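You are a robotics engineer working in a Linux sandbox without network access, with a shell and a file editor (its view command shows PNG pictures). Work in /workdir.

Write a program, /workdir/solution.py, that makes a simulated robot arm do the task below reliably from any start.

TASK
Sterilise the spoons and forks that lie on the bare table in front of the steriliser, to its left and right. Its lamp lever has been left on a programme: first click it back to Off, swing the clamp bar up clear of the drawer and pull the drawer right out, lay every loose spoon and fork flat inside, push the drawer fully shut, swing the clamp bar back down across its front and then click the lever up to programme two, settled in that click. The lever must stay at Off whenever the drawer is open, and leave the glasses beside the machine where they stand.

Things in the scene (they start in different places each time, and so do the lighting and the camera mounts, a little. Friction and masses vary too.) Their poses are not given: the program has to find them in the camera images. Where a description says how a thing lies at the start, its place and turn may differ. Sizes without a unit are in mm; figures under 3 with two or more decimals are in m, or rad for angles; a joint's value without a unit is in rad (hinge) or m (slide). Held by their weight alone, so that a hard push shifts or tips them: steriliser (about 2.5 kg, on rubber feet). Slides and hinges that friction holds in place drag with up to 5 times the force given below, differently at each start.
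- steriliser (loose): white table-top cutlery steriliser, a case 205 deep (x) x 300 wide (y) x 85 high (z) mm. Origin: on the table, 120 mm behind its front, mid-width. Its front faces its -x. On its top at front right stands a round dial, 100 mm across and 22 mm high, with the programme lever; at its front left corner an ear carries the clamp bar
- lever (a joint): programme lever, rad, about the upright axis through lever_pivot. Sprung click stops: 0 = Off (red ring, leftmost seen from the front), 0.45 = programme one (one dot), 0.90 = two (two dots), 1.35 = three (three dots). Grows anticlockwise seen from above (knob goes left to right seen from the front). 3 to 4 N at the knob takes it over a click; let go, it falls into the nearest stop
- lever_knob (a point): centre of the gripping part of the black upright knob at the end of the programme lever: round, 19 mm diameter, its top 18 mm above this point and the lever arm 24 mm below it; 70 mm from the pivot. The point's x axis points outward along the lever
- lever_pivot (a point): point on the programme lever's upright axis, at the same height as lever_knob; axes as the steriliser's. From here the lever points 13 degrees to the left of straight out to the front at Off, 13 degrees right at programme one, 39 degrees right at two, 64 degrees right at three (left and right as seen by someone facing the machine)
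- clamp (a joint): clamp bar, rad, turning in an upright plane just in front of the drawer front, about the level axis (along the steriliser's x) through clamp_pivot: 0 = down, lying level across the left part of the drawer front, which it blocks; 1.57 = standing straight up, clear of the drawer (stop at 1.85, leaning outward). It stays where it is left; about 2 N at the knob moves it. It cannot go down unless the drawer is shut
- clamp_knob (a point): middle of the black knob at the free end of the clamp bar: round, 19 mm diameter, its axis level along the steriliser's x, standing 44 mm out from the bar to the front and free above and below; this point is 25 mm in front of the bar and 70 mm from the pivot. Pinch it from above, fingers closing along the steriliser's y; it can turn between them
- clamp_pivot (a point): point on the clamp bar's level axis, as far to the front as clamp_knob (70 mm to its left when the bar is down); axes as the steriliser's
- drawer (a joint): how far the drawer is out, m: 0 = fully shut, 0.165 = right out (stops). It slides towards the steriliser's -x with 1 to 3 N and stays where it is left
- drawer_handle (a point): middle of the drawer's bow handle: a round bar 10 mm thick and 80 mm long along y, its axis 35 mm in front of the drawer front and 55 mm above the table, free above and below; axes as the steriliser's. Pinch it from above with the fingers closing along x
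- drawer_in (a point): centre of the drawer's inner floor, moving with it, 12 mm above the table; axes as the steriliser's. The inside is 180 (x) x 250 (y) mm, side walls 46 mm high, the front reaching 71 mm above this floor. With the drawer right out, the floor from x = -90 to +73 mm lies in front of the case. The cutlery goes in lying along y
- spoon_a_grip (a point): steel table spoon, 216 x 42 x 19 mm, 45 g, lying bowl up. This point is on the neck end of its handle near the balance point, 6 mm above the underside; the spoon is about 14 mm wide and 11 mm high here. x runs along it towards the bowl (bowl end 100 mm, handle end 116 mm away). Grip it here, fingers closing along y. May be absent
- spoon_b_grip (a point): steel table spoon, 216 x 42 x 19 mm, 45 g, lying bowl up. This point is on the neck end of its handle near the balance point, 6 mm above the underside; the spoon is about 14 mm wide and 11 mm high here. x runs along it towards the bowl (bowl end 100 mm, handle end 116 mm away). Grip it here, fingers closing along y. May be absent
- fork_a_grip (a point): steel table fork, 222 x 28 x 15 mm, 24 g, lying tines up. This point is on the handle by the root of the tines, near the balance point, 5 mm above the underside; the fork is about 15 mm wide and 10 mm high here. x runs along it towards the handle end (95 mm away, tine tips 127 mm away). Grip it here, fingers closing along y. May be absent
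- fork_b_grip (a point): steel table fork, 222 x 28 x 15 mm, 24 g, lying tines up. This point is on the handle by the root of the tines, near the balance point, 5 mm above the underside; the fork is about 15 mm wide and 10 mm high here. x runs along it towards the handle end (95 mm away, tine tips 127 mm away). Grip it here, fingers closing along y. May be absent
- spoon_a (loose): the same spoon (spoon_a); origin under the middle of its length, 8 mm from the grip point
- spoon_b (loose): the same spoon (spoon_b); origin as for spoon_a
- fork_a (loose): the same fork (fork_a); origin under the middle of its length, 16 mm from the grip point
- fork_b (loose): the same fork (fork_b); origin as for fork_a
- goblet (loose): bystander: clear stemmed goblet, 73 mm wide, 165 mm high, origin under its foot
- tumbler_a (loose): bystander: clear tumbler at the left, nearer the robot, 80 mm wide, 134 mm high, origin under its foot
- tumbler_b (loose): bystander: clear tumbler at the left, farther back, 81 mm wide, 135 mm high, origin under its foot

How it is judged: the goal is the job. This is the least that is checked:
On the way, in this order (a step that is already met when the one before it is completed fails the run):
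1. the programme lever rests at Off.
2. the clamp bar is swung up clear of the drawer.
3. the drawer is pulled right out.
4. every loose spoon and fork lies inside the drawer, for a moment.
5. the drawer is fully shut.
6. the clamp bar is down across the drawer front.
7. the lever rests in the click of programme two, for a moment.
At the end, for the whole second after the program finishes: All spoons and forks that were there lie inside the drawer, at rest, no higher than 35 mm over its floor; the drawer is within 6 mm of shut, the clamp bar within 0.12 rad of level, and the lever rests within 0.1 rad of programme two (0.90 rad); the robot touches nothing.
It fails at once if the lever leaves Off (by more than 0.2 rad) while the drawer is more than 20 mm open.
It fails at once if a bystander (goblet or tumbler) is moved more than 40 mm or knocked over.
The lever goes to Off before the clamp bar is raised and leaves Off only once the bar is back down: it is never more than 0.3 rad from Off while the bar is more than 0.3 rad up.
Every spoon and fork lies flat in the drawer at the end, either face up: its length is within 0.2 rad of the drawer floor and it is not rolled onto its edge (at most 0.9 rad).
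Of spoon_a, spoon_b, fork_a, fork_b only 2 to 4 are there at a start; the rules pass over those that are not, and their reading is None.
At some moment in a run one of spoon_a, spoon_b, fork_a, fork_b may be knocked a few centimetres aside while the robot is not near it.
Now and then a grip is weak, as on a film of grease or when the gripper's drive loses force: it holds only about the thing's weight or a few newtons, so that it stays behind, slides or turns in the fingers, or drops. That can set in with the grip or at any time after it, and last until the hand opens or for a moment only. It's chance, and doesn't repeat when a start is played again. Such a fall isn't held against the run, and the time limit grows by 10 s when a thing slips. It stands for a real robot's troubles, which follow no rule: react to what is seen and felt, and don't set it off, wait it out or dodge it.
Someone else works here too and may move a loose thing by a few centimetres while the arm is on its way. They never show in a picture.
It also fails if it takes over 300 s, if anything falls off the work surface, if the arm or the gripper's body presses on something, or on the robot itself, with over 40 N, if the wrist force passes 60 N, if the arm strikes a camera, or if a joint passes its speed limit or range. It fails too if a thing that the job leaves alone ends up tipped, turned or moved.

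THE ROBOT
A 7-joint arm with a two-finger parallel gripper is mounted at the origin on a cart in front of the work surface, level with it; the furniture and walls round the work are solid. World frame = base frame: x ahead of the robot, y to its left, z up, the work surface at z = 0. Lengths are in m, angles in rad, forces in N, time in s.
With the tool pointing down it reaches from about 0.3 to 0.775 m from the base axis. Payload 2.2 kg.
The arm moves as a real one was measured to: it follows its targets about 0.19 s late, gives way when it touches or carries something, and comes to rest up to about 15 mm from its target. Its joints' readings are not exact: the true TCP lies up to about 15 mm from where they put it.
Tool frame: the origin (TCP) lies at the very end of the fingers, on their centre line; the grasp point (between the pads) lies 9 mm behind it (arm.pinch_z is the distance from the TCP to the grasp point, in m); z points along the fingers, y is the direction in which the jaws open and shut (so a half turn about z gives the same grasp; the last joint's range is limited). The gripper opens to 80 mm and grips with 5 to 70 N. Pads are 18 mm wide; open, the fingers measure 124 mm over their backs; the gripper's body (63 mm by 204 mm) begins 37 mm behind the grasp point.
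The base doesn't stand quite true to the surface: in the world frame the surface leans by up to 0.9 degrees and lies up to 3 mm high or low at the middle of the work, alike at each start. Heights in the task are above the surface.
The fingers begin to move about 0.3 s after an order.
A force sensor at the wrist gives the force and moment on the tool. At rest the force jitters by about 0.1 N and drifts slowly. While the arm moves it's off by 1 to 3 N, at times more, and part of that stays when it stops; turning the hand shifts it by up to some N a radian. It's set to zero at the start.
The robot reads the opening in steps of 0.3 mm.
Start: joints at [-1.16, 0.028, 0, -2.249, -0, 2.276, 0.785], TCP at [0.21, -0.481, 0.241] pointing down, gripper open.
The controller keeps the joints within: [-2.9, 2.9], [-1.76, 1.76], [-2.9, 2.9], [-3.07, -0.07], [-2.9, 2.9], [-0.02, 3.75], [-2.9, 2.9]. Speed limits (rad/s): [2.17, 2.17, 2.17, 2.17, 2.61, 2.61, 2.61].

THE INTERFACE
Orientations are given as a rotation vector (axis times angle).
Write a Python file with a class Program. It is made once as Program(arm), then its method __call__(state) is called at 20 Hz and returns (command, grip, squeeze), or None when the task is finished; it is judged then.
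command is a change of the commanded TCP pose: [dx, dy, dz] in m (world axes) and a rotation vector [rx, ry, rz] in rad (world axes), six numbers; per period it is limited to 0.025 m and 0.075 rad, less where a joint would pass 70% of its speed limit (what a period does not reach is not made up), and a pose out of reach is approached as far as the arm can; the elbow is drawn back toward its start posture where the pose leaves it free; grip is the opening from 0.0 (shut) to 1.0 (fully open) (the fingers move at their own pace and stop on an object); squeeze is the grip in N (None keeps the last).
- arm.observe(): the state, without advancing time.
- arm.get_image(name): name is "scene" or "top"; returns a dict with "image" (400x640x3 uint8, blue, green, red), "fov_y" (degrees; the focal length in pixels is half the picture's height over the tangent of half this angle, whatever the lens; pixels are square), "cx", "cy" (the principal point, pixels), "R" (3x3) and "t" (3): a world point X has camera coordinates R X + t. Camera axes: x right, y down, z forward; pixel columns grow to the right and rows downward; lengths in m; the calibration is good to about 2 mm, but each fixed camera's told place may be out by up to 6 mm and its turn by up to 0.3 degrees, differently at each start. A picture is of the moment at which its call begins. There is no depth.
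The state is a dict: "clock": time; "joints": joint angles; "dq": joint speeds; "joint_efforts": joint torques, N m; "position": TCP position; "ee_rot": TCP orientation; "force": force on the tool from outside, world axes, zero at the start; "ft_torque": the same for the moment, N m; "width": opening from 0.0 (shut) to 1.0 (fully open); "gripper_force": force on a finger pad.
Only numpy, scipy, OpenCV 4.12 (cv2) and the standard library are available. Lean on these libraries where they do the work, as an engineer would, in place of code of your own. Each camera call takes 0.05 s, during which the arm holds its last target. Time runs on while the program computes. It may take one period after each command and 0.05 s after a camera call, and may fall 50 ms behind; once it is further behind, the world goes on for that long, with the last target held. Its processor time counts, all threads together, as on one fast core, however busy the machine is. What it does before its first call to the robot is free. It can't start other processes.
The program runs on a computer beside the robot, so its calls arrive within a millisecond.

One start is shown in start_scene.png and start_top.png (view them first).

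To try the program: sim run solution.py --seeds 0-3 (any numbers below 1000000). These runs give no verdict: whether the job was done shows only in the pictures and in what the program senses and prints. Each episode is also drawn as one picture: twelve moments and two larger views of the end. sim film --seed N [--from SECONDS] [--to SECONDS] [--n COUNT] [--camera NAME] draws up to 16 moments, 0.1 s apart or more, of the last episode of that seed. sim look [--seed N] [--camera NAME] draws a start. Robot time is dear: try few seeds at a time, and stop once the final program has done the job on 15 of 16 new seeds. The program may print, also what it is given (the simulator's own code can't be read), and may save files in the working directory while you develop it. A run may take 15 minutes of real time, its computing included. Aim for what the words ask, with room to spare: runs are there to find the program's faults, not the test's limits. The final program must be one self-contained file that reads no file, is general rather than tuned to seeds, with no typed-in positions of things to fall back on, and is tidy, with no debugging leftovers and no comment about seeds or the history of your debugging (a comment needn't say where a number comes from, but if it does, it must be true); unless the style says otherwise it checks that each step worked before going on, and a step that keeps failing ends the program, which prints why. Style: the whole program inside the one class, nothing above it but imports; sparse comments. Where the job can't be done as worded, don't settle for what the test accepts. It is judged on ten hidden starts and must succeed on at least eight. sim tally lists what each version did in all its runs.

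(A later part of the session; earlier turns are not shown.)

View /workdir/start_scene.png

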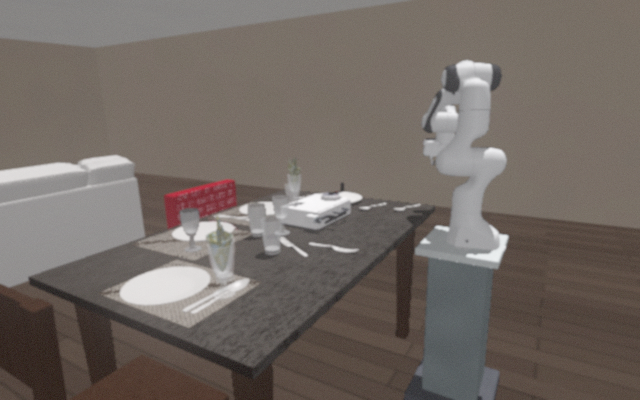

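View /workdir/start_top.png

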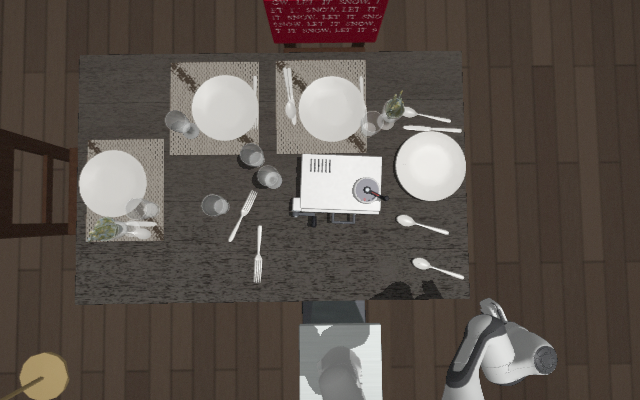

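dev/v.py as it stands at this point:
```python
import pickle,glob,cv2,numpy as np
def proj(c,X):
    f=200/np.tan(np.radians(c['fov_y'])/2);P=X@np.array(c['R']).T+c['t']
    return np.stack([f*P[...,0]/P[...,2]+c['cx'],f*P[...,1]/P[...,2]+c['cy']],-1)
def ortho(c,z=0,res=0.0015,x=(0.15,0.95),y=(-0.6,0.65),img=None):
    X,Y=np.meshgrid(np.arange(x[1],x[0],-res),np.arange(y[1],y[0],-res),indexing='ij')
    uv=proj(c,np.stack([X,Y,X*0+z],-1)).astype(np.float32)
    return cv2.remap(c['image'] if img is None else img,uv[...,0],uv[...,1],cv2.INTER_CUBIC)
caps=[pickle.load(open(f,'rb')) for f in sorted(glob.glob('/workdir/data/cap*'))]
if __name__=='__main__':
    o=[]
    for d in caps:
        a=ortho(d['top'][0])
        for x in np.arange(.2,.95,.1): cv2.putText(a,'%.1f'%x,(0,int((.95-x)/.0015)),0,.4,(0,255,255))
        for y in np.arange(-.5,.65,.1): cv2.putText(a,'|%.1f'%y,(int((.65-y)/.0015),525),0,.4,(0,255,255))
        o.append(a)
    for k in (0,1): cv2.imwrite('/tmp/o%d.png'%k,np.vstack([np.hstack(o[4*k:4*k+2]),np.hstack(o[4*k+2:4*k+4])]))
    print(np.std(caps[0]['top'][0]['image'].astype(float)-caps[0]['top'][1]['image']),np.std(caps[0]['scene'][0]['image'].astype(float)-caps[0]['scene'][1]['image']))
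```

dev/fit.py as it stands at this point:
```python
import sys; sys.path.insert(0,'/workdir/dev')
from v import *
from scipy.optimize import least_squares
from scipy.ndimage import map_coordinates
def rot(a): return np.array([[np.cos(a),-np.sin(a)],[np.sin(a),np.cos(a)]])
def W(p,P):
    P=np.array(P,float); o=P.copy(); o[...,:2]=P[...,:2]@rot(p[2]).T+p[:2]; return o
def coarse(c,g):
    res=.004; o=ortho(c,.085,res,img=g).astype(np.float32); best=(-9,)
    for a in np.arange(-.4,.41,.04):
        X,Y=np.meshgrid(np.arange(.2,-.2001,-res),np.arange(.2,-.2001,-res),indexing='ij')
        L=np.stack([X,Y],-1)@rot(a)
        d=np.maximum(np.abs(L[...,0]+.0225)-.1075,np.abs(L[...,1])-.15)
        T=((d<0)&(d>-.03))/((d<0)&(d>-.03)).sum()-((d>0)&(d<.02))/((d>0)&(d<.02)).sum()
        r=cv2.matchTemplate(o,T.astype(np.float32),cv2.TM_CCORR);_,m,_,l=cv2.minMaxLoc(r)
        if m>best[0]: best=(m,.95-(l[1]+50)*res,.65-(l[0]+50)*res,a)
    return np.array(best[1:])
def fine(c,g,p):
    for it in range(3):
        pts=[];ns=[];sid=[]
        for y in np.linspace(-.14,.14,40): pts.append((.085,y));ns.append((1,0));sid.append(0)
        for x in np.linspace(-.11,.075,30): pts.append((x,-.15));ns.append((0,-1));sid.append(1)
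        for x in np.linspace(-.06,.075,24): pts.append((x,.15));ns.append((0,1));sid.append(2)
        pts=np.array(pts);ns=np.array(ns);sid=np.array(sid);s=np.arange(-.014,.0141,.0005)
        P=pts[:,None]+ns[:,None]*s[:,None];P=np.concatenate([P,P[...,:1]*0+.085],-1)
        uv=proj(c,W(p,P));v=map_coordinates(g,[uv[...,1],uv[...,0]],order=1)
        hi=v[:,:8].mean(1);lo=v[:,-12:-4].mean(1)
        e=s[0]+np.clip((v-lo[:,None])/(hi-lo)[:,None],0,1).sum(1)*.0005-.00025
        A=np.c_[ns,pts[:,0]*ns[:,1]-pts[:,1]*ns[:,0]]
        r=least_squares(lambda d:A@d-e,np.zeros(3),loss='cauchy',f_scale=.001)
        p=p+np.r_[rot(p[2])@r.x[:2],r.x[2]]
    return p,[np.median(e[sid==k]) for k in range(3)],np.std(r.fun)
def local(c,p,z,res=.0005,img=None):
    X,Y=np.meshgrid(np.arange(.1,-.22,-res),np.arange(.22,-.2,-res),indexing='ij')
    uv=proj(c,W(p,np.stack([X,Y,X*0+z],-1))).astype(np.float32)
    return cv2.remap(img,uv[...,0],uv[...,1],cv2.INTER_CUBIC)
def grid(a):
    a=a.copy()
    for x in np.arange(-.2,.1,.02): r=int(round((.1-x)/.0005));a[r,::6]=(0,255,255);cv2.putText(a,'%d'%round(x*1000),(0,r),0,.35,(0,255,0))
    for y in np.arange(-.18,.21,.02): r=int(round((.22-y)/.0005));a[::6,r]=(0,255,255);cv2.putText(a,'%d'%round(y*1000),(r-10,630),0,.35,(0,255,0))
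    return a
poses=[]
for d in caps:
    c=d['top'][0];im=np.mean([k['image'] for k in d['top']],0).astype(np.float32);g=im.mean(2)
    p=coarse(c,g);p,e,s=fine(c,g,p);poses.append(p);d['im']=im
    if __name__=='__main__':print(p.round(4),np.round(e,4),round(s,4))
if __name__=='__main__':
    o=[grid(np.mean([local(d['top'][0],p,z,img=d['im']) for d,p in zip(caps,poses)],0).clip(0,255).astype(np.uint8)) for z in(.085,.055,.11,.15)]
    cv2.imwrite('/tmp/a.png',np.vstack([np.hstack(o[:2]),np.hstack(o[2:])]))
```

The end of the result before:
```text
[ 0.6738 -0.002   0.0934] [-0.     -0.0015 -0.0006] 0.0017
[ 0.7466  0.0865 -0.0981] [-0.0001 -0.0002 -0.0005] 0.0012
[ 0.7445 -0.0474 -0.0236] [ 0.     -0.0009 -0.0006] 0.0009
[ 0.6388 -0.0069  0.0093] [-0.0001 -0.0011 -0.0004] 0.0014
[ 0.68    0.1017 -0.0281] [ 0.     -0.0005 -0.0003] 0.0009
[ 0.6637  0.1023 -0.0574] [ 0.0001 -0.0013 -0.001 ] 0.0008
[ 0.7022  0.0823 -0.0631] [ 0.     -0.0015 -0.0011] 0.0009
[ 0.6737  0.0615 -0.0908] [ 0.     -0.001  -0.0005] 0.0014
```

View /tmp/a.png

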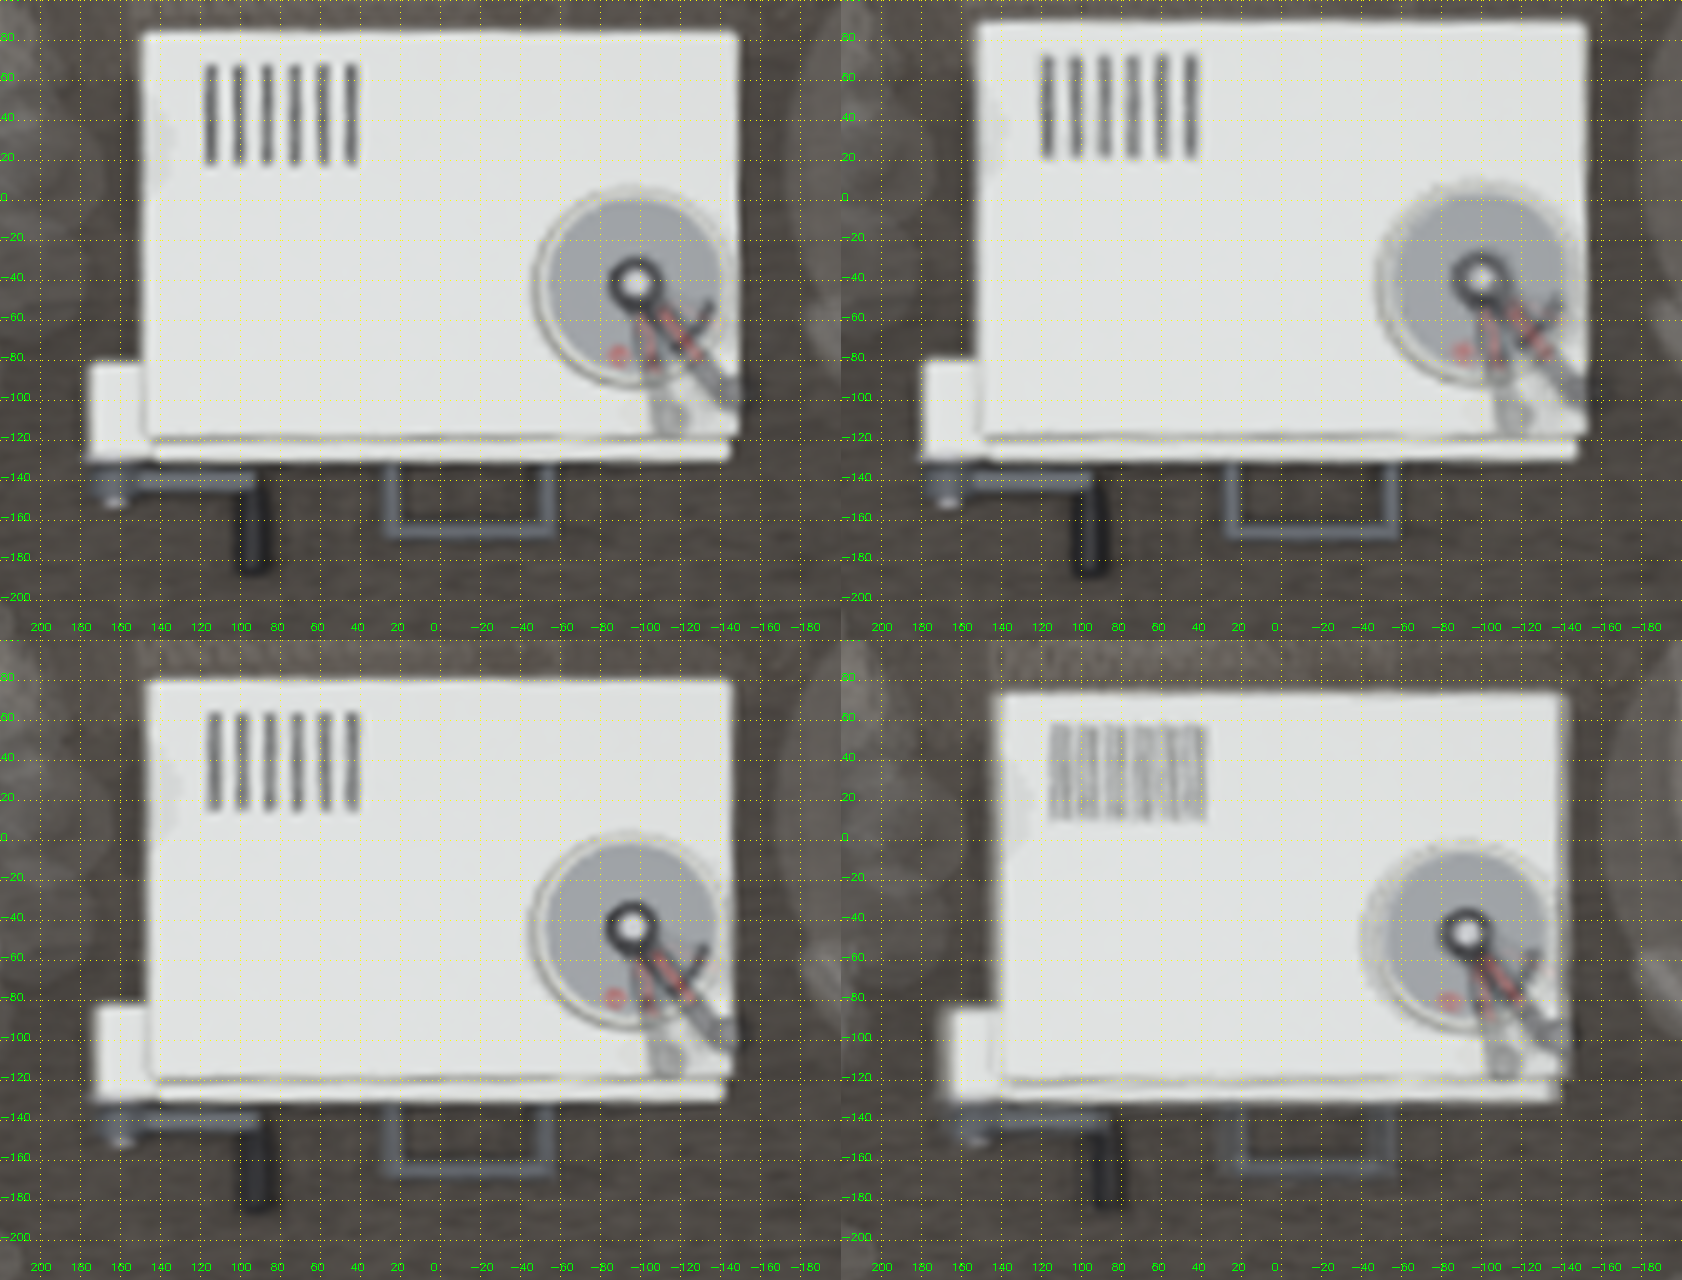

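```bash
cd /workdir; cat > dev/ex1.py <<'E'
import numpy as np, pickle, time, os, sys, cv2
from scipy.spatial.transform import Rotation as Ro
src=open('/workdir/dev/fit.py').read().split('poses=[]')[0]
exec(src)
class Program:
    def __init__(s, arm):
        s.arm=arm; s.g=None; s.log=[]; s.pics=[]; s.grip=1.; s.tag=''
    def __call__(s, st):
        s.st=st
        if s.g is None:
            s.cp=np.array(st['position']); s.psi=-1.16; s.cR=Ro.from_rotvec(st['ee_rot']); s.g=s.run()
        s.log.append(dict(st,cp=s.cp.copy(),cR=s.cR.as_rotvec(),tag=s.tag,grip=s.grip))
        try: return next(s.g)
        except StopIteration:
            pickle.dump((s.log,s.pics,s.p),open('/workdir/data/ex1_%d.pkl'%round(s.p[0]*1000),'wb')); return None
    def step(s,p,psi):
        R=Ro.from_euler('z',psi)*Ro.from_euler('x',np.pi)
        c=np.r_[p-s.cp,(R*s.cR.inv()).as_rotvec()]; s.cp=np.array(p); s.cR=R; s.psi=psi
        return c,s.grip,20
    def move(s,p,psi,v=.25):
        p=np.array(p);a=s.cp.copy();b=s.psi
        n=int(max(np.linalg.norm(p-a)/v,abs(psi-b)/.9,.3)*1.5*20)
        for i in range(1,n+1):
            u=i/n;u=u*u*(3-2*u); yield s.step(a+(p-a)*u,b+(psi-b)*u)
    def wait(s,t):
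        for i in range(int(t*20)): yield s.step(s.cp,s.psi)
    def pic(s):
        s.pics.append((s.tag,s.arm.observe(),s.arm.get_image('top'),s.arm.get_image('scene')))
    def touch(s,d,L,F=8):
        d=np.array(d,float);f0=np.array(s.st['force'])
        for i in range(int(L/.001)):
            yield s.step(s.cp+d*.001,s.psi)
            if -(s.st['force']-f0)@d>F:break
        yield from s.wait(.6)
        print(s.tag,np.round(s.st['position'],4),np.round(s.cp,4),np.round(s.st['force']-f0,1))
    def run(s):
        c=s.arm.get_image('top');g=c['image'].mean(2).astype(np.float32)
        s.p=p=fine(c,g,coarse(c,g))[0];print(p);s.pic()
        s.grip=0
        for k,(P,psi) in enumerate([((.42,-.35,.2),0),((.42,-.35,.06),0),((.42,-.35,.06),1.57),((.42,-.35,.2),1.57),(W(p,[-.25,0,.2]),1.57),(W(p,[-.25,0,.12]),1.57),(W(p,[-.25,0,.12]),0),(W(p,[-.25,0,.03]),0)]):
            s.tag='m%d'%k
            yield from s.move(P,psi); yield from s.wait(1); s.pic()
        s.tag='table'; yield from s.touch([0,0,-1],.06,12)
        yield from s.move(W(p,[-.25,0,.13]),p[2])
        s.tag='case'; yield from s.move(W(p,[-.09,0.03,.13]),p[2]); yield from s.wait(.5);s.pic(); yield from s.touch([0,0,-1],.08)
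        yield from s.move(W(p,[-.09,0.03,.13]),p[2])
        s.tag='cknob'; yield from s.move(W(p,[-.168,0.095,.11]),p[2]); yield from s.wait(.5);s.pic(); yield from s.touch([0,0,-1],.08,5); s.pic()
        yield from s.move(W(p,[-.168,0.095,.2]),p[2])
        s.tag='hub'; yield from s.move(W(p,[-.045,-0.095,.2]),p[2]);yield from s.wait(.5);s.pic()
        yield from s.move(W(p,[-.25,0,.22]),0)
        for k,(P,psi) in enumerate([((.4,.4,.22),0),((.4,.4,.22),1.57),((.4,.4,.22),2.4)]):
            s.tag='n%d'%k
            yield from s.move(P,psi); yield from s.wait(1); s.pic()
E
time sim run dev/ex1.py --seeds 0; ls data pics
```

```text
seed 0: ran (49.2 s)
  peaks (forces smoothed over 0.04 s; joint_speed as a share of its limit): {'wrist_N': 10.75, 'joint_speed': 0.41}
  printed:
    [ 0.63880435 -0.00692978  0.00936928]
    table [ 3.859e-01 -1.040e-02 -1.000e-04] [ 0.3888 -0.0093 -0.008 ] [-3.9 -0.   9. ]
    case [0.5437 0.0196 0.0864] [0.5485 0.0222 0.07  ] [-5.   0.1  9.7]
    cknob [0.4689 0.0839 0.0658] [0.4699 0.0865 0.058 ] [-2.9 -0.4  6.6]
seed 0 drawn, picture: /workdir/pics/film_9_0.png
1 run
data:
cap_00_974.pkl
cap_01_971.pkl
cap_02_973.pkl
cap_03_975.pkl
cap_04_1010.pkl
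cap_05_1007.pkl
cap_06_1004.pkl
cap_07_1013.pkl
ex1_639.pkl

pics:
film_9_0.png
look_1.png
look_2.png
look_3.png
look_4.png

real	4m56.882s
user	0m0.082s
sys	0m0.025s
```

```bash
cd /workdir; cat > dev/a1.py <<'E'
import sys; sys.path.insert(0,'/workdir/dev')
from v import *
from scipy.spatial.transform import Rotation as Ro
np.set_printoptions(precision=3,suppress=True,linewidth=200)
log,pics,p=pickle.load(open('data/ex1_639.pkl','rb'))
last={}
for l in log: last[l['tag']]=l
for t,l in last.items(): print(t,l['position'],(l['position']-l['cp'])*1000,(Ro.from_rotvec(l['ee_rot'])*Ro.from_rotvec(l['cR']).inv()).as_rotvec(),l['force'].round(1),l['joints'].round(2),round(l['width'],3))
for l in log:
    if l['tag'] in('table',) : print(round(l['clock'],2),l['position']*1000,(l['position']-l['cp'])*1000,l['force'].round(1))
    if l['tag']=='case':break
o=[]
for t,st,c,sc in pics[1:]:
    P=st['position'];uv=proj(c,P+[0,0,.08]);a=cv2.getRectSubPix(c['image'],(100,100),tuple(map(float,uv)));a=cv2.resize(a,None,fx=4,fy=4,interpolation=cv2.INTER_CUBIC)
    R=Ro.from_rotvec(st['ee_rot']).as_matrix()
    for h in(.05,.1):
        q=proj(c,np.array([P+R@[x,y,-h] for x,y in[(.02,.102),(.02,-.102),(-.02,-.102),(-.02,.102)]]))
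        for k in (q-uv)*4+199.5: cv2.circle(a,tuple(k.round().astype(int)),1,(0,0,255) if h<.07 else (0,255,0),-1)
    cv2.putText(a,t,(5,15),0,.5,(0,255,255));o.append(a)
while len(o)%5:o.append(o[0]*0)
cv2.imwrite('/tmp/a.png',np.vstack([np.hstack(o[i:i+5]) for i in range(0,len(o),5)]))
E
python3 dev/a1.py
```

View /tmp/a.png

View /workdir/pics/film_9_0.png

```text
 [ 0.21  -0.482  0.242] [0. 0. 0.] [-0.  0. -0.] [0. 0. 0.] [-1.16  0.03  0.   -2.25  0.    2.28  0.79] 0.999
m0 [ 0.417 -0.345  0.202] [-3.071  4.67   2.058] [ 0.008  0.006 -0.013] [-1.2 -0.5 -0.2] [-0.84  0.14  0.15 -2.22 -0.03  2.34  0.12] 0.006
m1 [ 0.419 -0.347  0.06 ] [-1.166  2.531  0.076] [0.009 0.004 0.001] [-1.4 -0.4 -0.3] [-0.76  0.44  0.06 -2.23 -0.05  2.66  0.12] 0.006
m2 [ 0.419 -0.348  0.061] [-1.003  1.569  1.108] [-0.005  0.007 -0.004] [-1.  -2.6 -0.2] [-0.87  0.44  0.16 -2.23 -0.17  2.66 -1.35] 0.006
m3 [ 0.423 -0.353  0.201] [ 3.407 -3.362  0.557] [-0.022 -0.005 -0.005] [-0.9 -2.3  0. ] [-0.81  0.16  0.12 -2.2  -0.05  2.38 -1.44] 0.006
m4 [ 0.393 -0.009  0.199] [ 3.762  0.019 -0.677] [0.015 0.017 0.007] [-1.  -2.4 -0.1] [-0.25 -0.27  0.23 -2.7   0.11  2.42 -0.9 ] 0.006
m5 [ 0.387 -0.01   0.119] [-1.619 -0.79  -0.758] [0.008 0.008 0.006] [-1.1 -2.3  0.1] [-0.17 -0.06  0.15 -2.76  0.04  2.7  -0.85] 0.006
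m6 [ 0.387 -0.01   0.119] [-1.527 -0.79  -0.587] [0.009 0.008 0.006] [-1.3 -0.5 -0.1] [-0.11 -0.06  0.08 -2.76  0.03  2.7   0.73] 0.006
m7 [ 0.387 -0.01   0.03 ] [-1.647 -1.199 -0.196] [0.005 0.01  0.007] [-1.4 -0.4 -0.1] [-0.07  0.26  0.03 -2.73 -0.03  2.98  0.77] 0.006
table [ 0.405 -0.014  0.099] [ 15.997  -4.47  -30.839] [-0.009  0.004 -0.002] [-0.  -0.9  0.6] [-0.05  0.05  0.01 -2.71 -0.03  2.76  0.77] 0.006
case [0.551 0.02  0.098] [  2.372  -2.637 -31.533] [-0.007 -0.004  0.018] [-1.4  0.1 -1.3] [ 0.02  0.36  0.02 -2.22 -0.02  2.59  0.81] 0.006
cknob [0.479 0.084 0.176] [  9.561  -2.132 -24.32 ] [-0.011 -0.008  0.011] [-2.1  0.2  1.2] [ 0.16  0.04  0.02 -2.43 -0.02  2.48  0.96] 0.006
hub [ 0.41  -0.015  0.216] [21.581 -5.747 -4.341] [0.013 0.031 0.01 ] [-1.9 -0.3  0.9] [-0.04 -0.24 -0.   -2.62  0.01  2.35  0.72] 0.006
n0 [0.401 0.398 0.219] [ 1.379 -2.328 -1.193] [ 0.014 -0.009  0.007] [-1.5 -0.4 -0.2] [ 0.56  0.17  0.22 -2.14 -0.04  2.32  1.59] 0.006
n1 [0.403 0.398 0.219] [ 2.516 -2.04  -1.309] [ 0.004 -0.02  -0.009] [-1.2 -2.5 -0. ] [ 0.66  0.17  0.12 -2.14 -0.04  2.32  0.04] 0.006
n2 [0.403 0.398 0.219] [ 2.869 -2.366 -1.499] [ 0.    -0.023 -0.008] [-0.2 -2.3  0.1] [ 0.69  0.17  0.1  -2.14 -0.04  2.32 -0.79] 0.006
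20.7 [387.165 -10.481  29.8  ] [-1.65  -1.209  0.8  ] [-1.3 -0.2 -0.1]
20.75 [387.168 -10.468  29.801] [-1.647 -1.196  1.801] [-1.2 -0.4  0.1]
20.8 [387.165 -10.484  29.798] [-1.651 -1.212  2.798] [-1.2 -0.4 -0. ]
20.85 [387.17  -10.516  29.801] [-1.645 -1.244  3.801] [-1.4 -0.4  0.1]
20.9 [387.149 -10.558  29.779] [-1.666 -1.286  4.779] [-1.2 -0.4 -0. ]
20.95 [387.06  -10.594  29.655] [-1.755 -1.322  5.655] [-1.4 -0.2  0.2]
21.0 [386.969 -10.615  29.385] [-1.847 -1.343  6.385] [-1.5 -0.5  0.2]
21.05 [386.868 -10.62   28.931] [-1.947 -1.348  6.931] [-1.4 -0.4  0.2]
21.1 [386.726 -10.61   28.299] [-2.089 -1.338  7.299] [-1.3 -0.3  0.3]
21.15 [386.523 -10.599  27.506] [-2.292 -1.327  7.506] [-1.2 -0.2  0.1]
21.2 [386.279 -10.583  26.593] [-2.536 -1.311  7.593] [-1.4 -0.3  0.4]
21.25 [386.046 -10.561  25.609] [-2.769 -1.289  7.609] [-1.2 -0.4  0.2]
21.3 [385.86  -10.55   24.589] [-2.955 -1.278  7.589] [-1.6  0.1 -0. ]
21.35 [385.742 -10.539  23.562] [-3.074 -1.267  7.562] [-1.5 -0.5  0.2]
21.4 [385.676 -10.533  22.533] [-3.14  -1.261  7.533] [-1.3 -0.1  0.2]
21.45 [385.651 -10.529  21.511] [-3.164 -1.257  7.511] [-1.3 -0.3  0.1]
21.5 [385.657 -10.53   20.5  ] [-3.159 -1.258  7.5  ] [-1.5 -0.2 -0.2]
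21.55 [385.677 -10.527  19.495] [-3.138 -1.255  7.495] [-1.8 -0.   0. ]
21.6 [385.706 -10.524  18.5  ] [-3.109 -1.252  7.5  ] [-1.1 -0.4 -0. ]
21.65 [385.729 -10.525  17.503] [-3.086 -1.253  7.503] [-1.3  0.  -0.2]
21.7 [385.751 -10.518  16.512] [-3.064 -1.246  7.512] [-1.6 -0.5 -0.2]
21.75 [385.769 -10.515  15.519] [-3.046 -1.243  7.519] [-1.3  0.3 -0.2]
21.8 [385.784 -10.51   14.532] [-3.031 -1.237  7.532] [-1.2 -0.2  0.1]
21.85 [385.792 -10.506  13.539] [-3.023 -1.234  7.539] [-0.9 -0.4  0.4]
21.9 [385.809 -10.496  12.556] [-3.007 -1.224  7.556] [-1.4 -0.4  0.2]
21.95 [385.81  -10.493  11.561] [-3.006 -1.221  7.561] [-1.4 -0.4  0.1]
22.0 [385.817 -10.488  10.575] [-2.998 -1.216  7.575] [-1.6 -0.3  0.3]
22.05 [385.828 -10.474   9.588] [-2.988 -1.202  7.588] [-1.6 -0.4  0.3]
22.1 [385.832 -10.472   8.598] [-2.983 -1.2    7.598] [-1.5 -0.5  0.4]
22.15 [385.838 -10.458   7.611] [-2.977 -1.186  7.611] [-1.6 -0.3 -0.2]
22.2 [385.846 -10.455   6.621] [-2.969 -1.183  7.621] [-1.4 -0.4 -0.1]
22.25 [385.853 -10.448   5.632] [-2.962 -1.176  7.632] [-1.7 -0.5 -0.1]
22.3 [385.865 -10.438   4.643] [-2.95  -1.166  7.643] [-1.4 -0.1 -0. ]
22.35 [385.877 -10.433   3.657] [-2.938 -1.161  7.657] [-1.4  0.  -0.1]
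22.4 [385.882 -10.424   2.665] [-2.934 -1.152  7.665] [-1.5 -0.2  0.1]
22.45 [385.888 -10.418   1.674] [-2.927 -1.146  7.674] [-1.3 -0.2  0.1]
22.5 [385.896 -10.407   0.687] [-2.919 -1.135  7.687] [-1.3 -0.4  0.1]
22.55 [385.94  -10.399  -0.218] [-2.876 -1.127  7.782] [-11.2  -0.1  27.4]
22.6 [385.929 -10.398  -0.132] [-2.887 -1.126  7.868] [-5.3 -0.2  9.4]
22.65 [385.927 -10.388  -0.133] [-2.889 -1.116  7.867] [-5.4 -0.6  8.6]
22.7 [385.93  -10.39   -0.132] [-2.886 -1.118  7.868] [-5.4 -0.3  8.8]
22.75 [385.926 -10.393  -0.134] [-2.889 -1.121  7.866] [-5.2 -0.4  8.7]
22.8 [385.925 -10.391  -0.135] [-2.891 -1.119  7.865] [-5.3 -0.4  8.9]
22.85 [385.931 -10.392  -0.131] [-2.885 -1.12   7.869] [-5.2 -0.3  8.9]
22.9 [385.928 -10.393  -0.133] [-2.887 -1.121  7.867] [-5.4 -0.5  9. ]
22.95 [385.927 -10.389  -0.136] [-2.889 -1.117  7.864] [-5.3 -0.4  9.1]
23.0 [385.929 -10.392  -0.133] [-2.887 -1.12   7.867] [-5.3 -0.5  9. ]
23.05 [385.928 -10.391  -0.134] [-2.887 -1.119  7.866] [-5.5 -0.4  9.2]
23.1 [385.924 -10.392  -0.136] [-2.891 -1.12   7.864] [-5.4 -0.3  9. ]
23.15 [385.924 -10.392  -0.138] [-2.891 -1.12   7.862] [-5.3 -0.4  9. ]
23.2 [385.926 -10.39   -0.135] [-2.89  -1.118  6.315] [-5.4 -0.4  9.2]
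23.25 [385.924 -10.389  -0.135] [-2.891 -1.117  1.935] [-5.3 -0.4  9.1]
23.3 [385.928 -10.39   -0.132] [-2.887 -1.118 -4.867] [-5.3 -0.4  9.1]
23.35 [385.995 -10.391  -0.055] [ -2.82   -1.118 -13.617] [-4.3 -0.4  4.3]
23.4 [386.203 -10.401   0.139] [ -2.613  -1.129 -23.868] [-1.6 -0.4 -0.5]
23.45 [387.119 -10.446   1.151] [ -1.697  -1.174 -34.513] [-2.4 -0.4 -1. ]
23.5 [388.833 -10.553   3.654] [  0.018  -1.281 -44.476] [-1.7  0.1 -1.4]
23.55 [390.544 -10.743   7.956] [  1.728  -1.471 -53.044] [-1.3 -0.3 -1.3]
23.6 [392.439 -11.038  14.418] [  3.623  -1.766 -59.452] [-1.2 -0.4 -1.5]
23.65 [394.708 -11.416  23.153] [  5.892  -2.144 -63.183] [-2.1 -0.7 -1.7]
23.7 [397.259 -11.864  33.954] [  8.443  -2.592 -64.039] [-2.3 -0.3 -0.9]
23.75 [399.802 -12.36   46.376] [ 10.987  -3.087 -62.061] [-1.7 -0.  -0.5]
23.8 [401.99  -12.849  59.797] [ 13.174  -3.577 -57.467] [-0.3  0.  -0.6]
23.85 [403.608 -13.26   73.535] [ 14.793  -3.988 -50.535] [-0.4  0.   0.5]
23.9 [404.539 -13.555  86.877] [ 15.723  -4.283 -41.573] [-0.5 -0.2  0.3]
23.95 [404.813 -13.742  99.161] [ 15.997  -4.47  -30.839] [-0.  -0.9  0.6]
```

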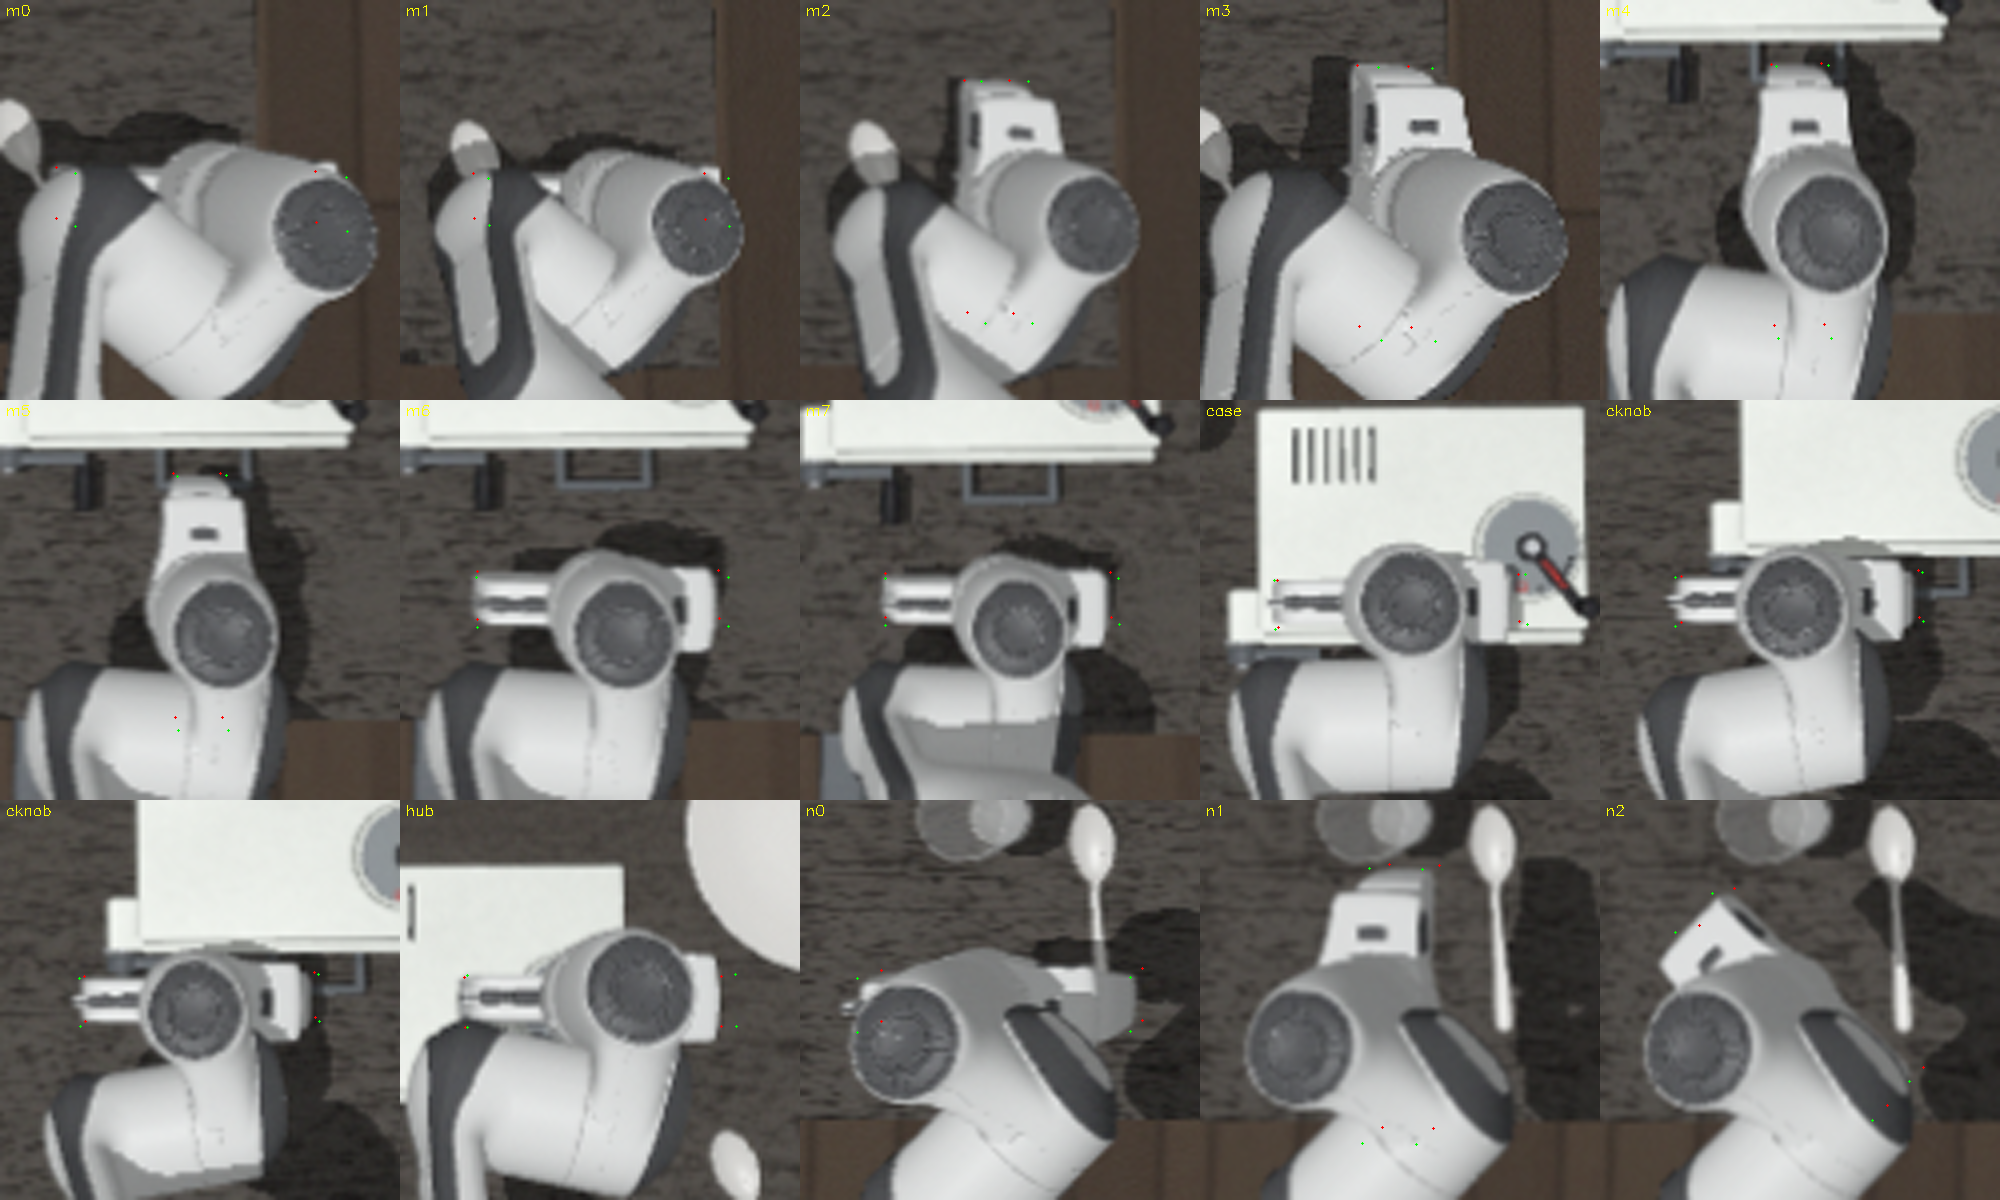

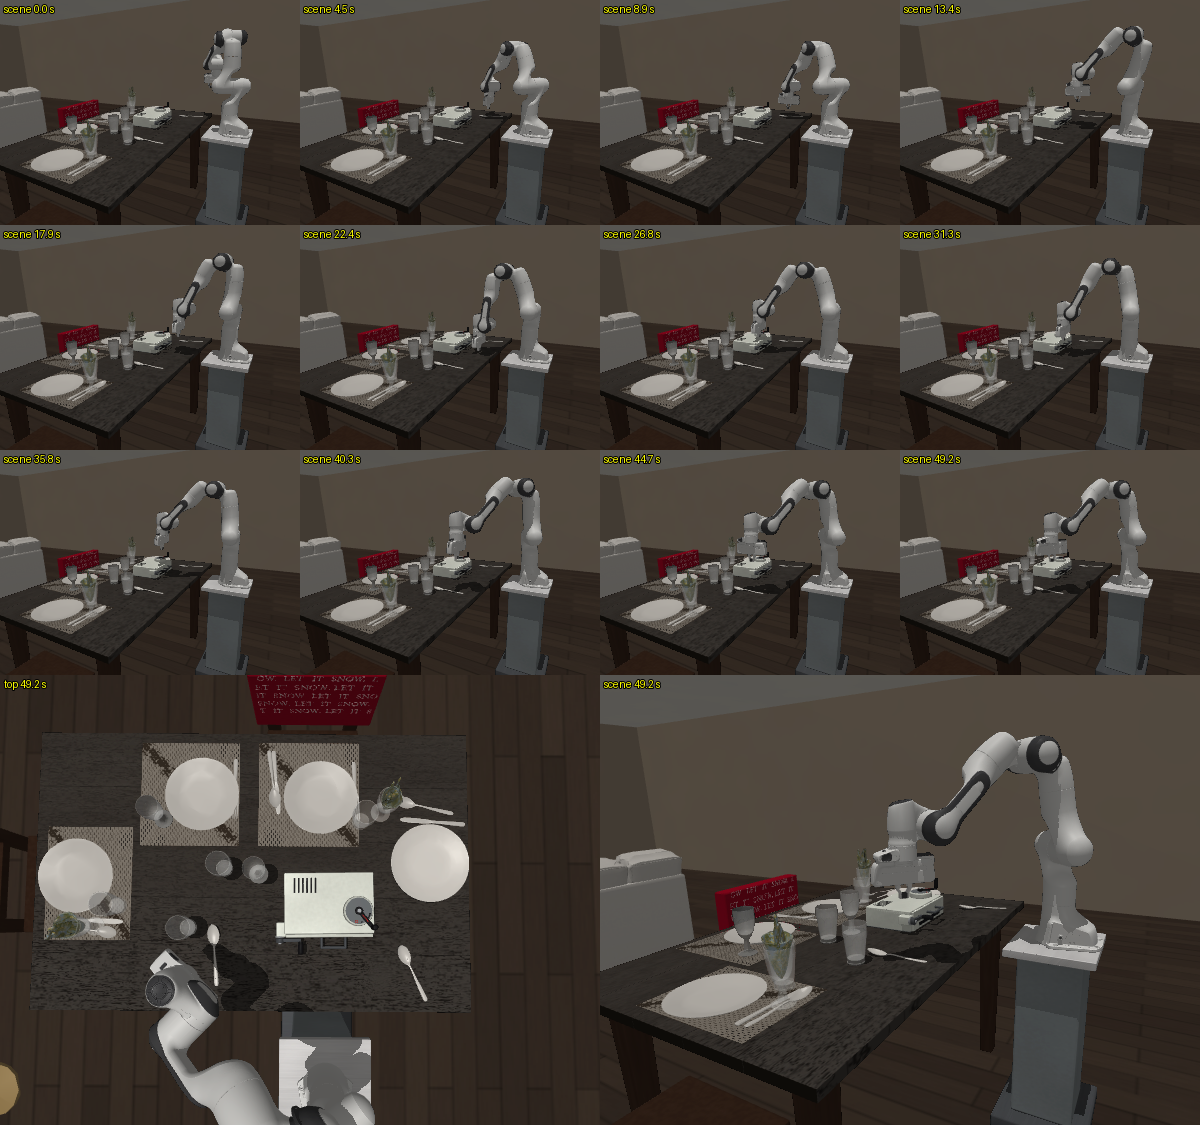

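```bash
cd /workdir; cat > dev/a2.py <<'E'
import sys; sys.path.insert(0,'/workdir/dev')
from fit import *
from scipy.spatial.transform import Rotation as Ro
from scipy.optimize import minimize
np.set_printoptions(precision=1,suppress=True,linewidth=200)
log,pics,p=pickle.load(open('data/ex1_639.pkl','rb'))
o=[]
for t,st,c,sc in pics:
    R=Ro.from_rotvec(st['ee_rot']).as_matrix();C=st['position']-R[:,2]*.301
    g=c['image'].mean(2).astype(np.float32)
    a=ortho(c,C[2],.001,(C[0]-.07,C[0]+.0695),(C[1]-.07,C[1]+.0695));o.append(cv2.resize(a[:140,:140],None,fx=2,fy=2))
    th=np.linspace(0,2*np.pi,60,endpoint=False);U=np.c_[np.cos(th),np.sin(th),th*0]
    def sm(d,r): uv=proj(c,C+[d[0],d[1],0]+U*r);return map_coordinates(g,[uv[:,1],uv[:,0]],order=1)
    def f(x): return -np.mean(np.tanh((sm(x,x[2]+.0022)-sm(x,x[2]-.0022))/50))
    b=min(((f([x,y,r]),x,y,r) for x in np.arange(-.016,.0161,.002) for y in np.arange(-.016,.0161,.002) for r in(.037,.039)))
    r=minimize(f,b[1:],method='Nelder-Mead',options=dict(xatol=1e-5));print(t,C*1000,r.x*1000,round(r.fun,2))
cv2.imwrite('/tmp/a.png',np.vstack([np.hstack(o[i:i+4]) for i in range(0,16,4)]))
# cutlery outlines
rows=[]
for d in caps:
    c=d['top'][0];g=d['im'].mean(2);O=ortho(c,.008,.001,img=g)
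    n,l,s,ce=cv2.connectedComponentsWithStats(cv2.morphologyEx((O>135).astype(np.uint8),cv2.MORPH_CLOSE,np.ones((5,5))))
    for i in range(1,n):
        P=np.argwhere(l==i).astype(float)
        if not 2000<len(P)<5500 or ce[i][1]<250:continue
        m=P.mean(0);u=np.linalg.svd(P-m,full_matrices=False)[2][0];t=(P-m)@u
        if not 200<np.ptp(t)<235:continue
        if t.max()>-t.min():u=-u;t=-t
        m=m+u*(t.max()+t.min())/2
        A,B=np.meshgrid(np.arange(-125,126),np.arange(-30,31));Q=m+A[...,None]*u+B[...,None]*[-u[1],u[0]]
        im=map_coordinates(O,[Q[...,0],Q[...,1]],order=1);rows.append(((im>135).sum(0).max()>35,im,np.ptp(t)))
o=[]
for k in(True,False):
    im=np.mean([r[1] for r in rows if r[0]==k],0);print(k,[round(r[2]) for r in rows if r[0]==k]);w=((im-im[:4].mean())/(215-im[:4].mean())).sum(0)
    print([(x,round(w[x+125])) for x in range(-115,116,5)]);o.append(cv2.resize(im,None,fx=4,fy=4))
gl=[]
for d in caps:
    gl.append(np.clip((ortho(d['top'][0],.01,.0015,(.45,.9),(.15,.62))[:300,:313].astype(float)-30)*1.8,0,255))
cv2.imwrite('/tmp/b.png',np.vstack(o));cv2.imwrite('/tmp/c.png',np.vstack([np.hstack(gl[:4]),np.hstack(gl[4:])]))
E
python3 dev/a2.py
```

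View /tmp/a.png

View /tmp/b.png

View /tmp/c.png

```text
 [ 209.6 -481.2  543. ] [ 6.2  8.4 32.5] -0.49
m0 [ 418.8 -347.8  503. ] [ 3.4  7.9 32.2] -0.5
m1 [ 420.  -350.1  361.1] [ 3.7  3.6 34.4] -0.45
m2 [ 421.1 -346.9  362.1] [ 2.5  8.1 32. ] -0.6
m3 [ 421.8 -346.7  501.5] [ 3.8  8.  32.1] -0.55
m4 [397.7 -13.6 500.2] [ 4.3  2.9 33.7] -0.85
m5 [389.6 -12.4 420.2] [ 3.7  2.2 33.7] -0.86
m6 [389.6 -12.7 420.4] [ 3.8  2.3 33.8] -0.86
m7 [390.2 -11.9 330.8] [ 4.  -4.7 38.6] -0.45
case [543.2  20.  430.2] [ 3.6 -5.8 39. ] -0.62
cknob [479.2  88.6 407.6] [ 3.4 -4.6 36.9] -0.41
cknob [472.3  85.4 366.8] [ 3.7 -4.1 36.6] -0.42
hub [589.6 -96.7 500.6] [ 8.   0.3 37.2] -0.39
n0 [398.8 393.4 519.8] [ 2.9  2.1 37.4] -0.37
n1 [396.5 396.9 519.6] [ 4.   2.3 36.8] -0.29
n2 [396.1 397.6 519.4] [ 6.1 -3.9 32.5] -0.75
True [219, 221, 214, 213, 217, 210, 219, 212, 214]
[(-115, 2), (-110, 4), (-105, 11), (-100, 16), (-95, 18), (-90, 18), (-85, 17), (-80, 17), (-75, 17), (-70, 17), (-65, 16), (-60, 15), (-55, 15), (-50, 15), (-45, 14), (-40, 13), (-35, 13), (-30, 12), (-25, 11), (-20, 11), (-15, 10), (-10, 9), (-5, 8), (0, 9), (5, 7), (10, 7), (15, 7), (20, 7), (25, 7), (30, 8), (35, 13), (40, 22), (45, 29), (50, 33), (55, 37), (60, 39), (65, 41), (70, 41), (75, 41), (80, 39), (85, 36), (90, 33), (95, 28), (100, 22), (105, 11), (110, 1), (115, 0)]
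False [227, 224, 223, 222, 221, 226, 224, 220, 224, 219, 223, 220, 219]
[(-115, 1), (-110, 7), (-105, 15), (-100, 17), (-95, 17), (-90, 16), (-85, 16), (-80, 16), (-75, 16), (-70, 15), (-65, 15), (-60, 14), (-55, 14), (-50, 13), (-45, 12), (-40, 12), (-35, 12), (-30, 11), (-25, 10), (-20, 9), (-15, 8), (-10, 7), (-5, 7), (0, 9), (5, 14), (10, 19), (15, 25), (20, 28), (25, 26), (30, 25), (35, 25), (40, 26), (45, 25), (50, 26), (55, 26), (60, 25), (65, 25), (70, 25), (75, 24), (80, 24), (85, 22), (90, 21), (95, 19), (100, 17), (105, 15), (110, 9), (115, 1)]
[ WARN:0@12.420] global loadsave.cpp:1063 imwrite_ Unsupported depth image for selected encoder is fallbacked to CV_8U.
```

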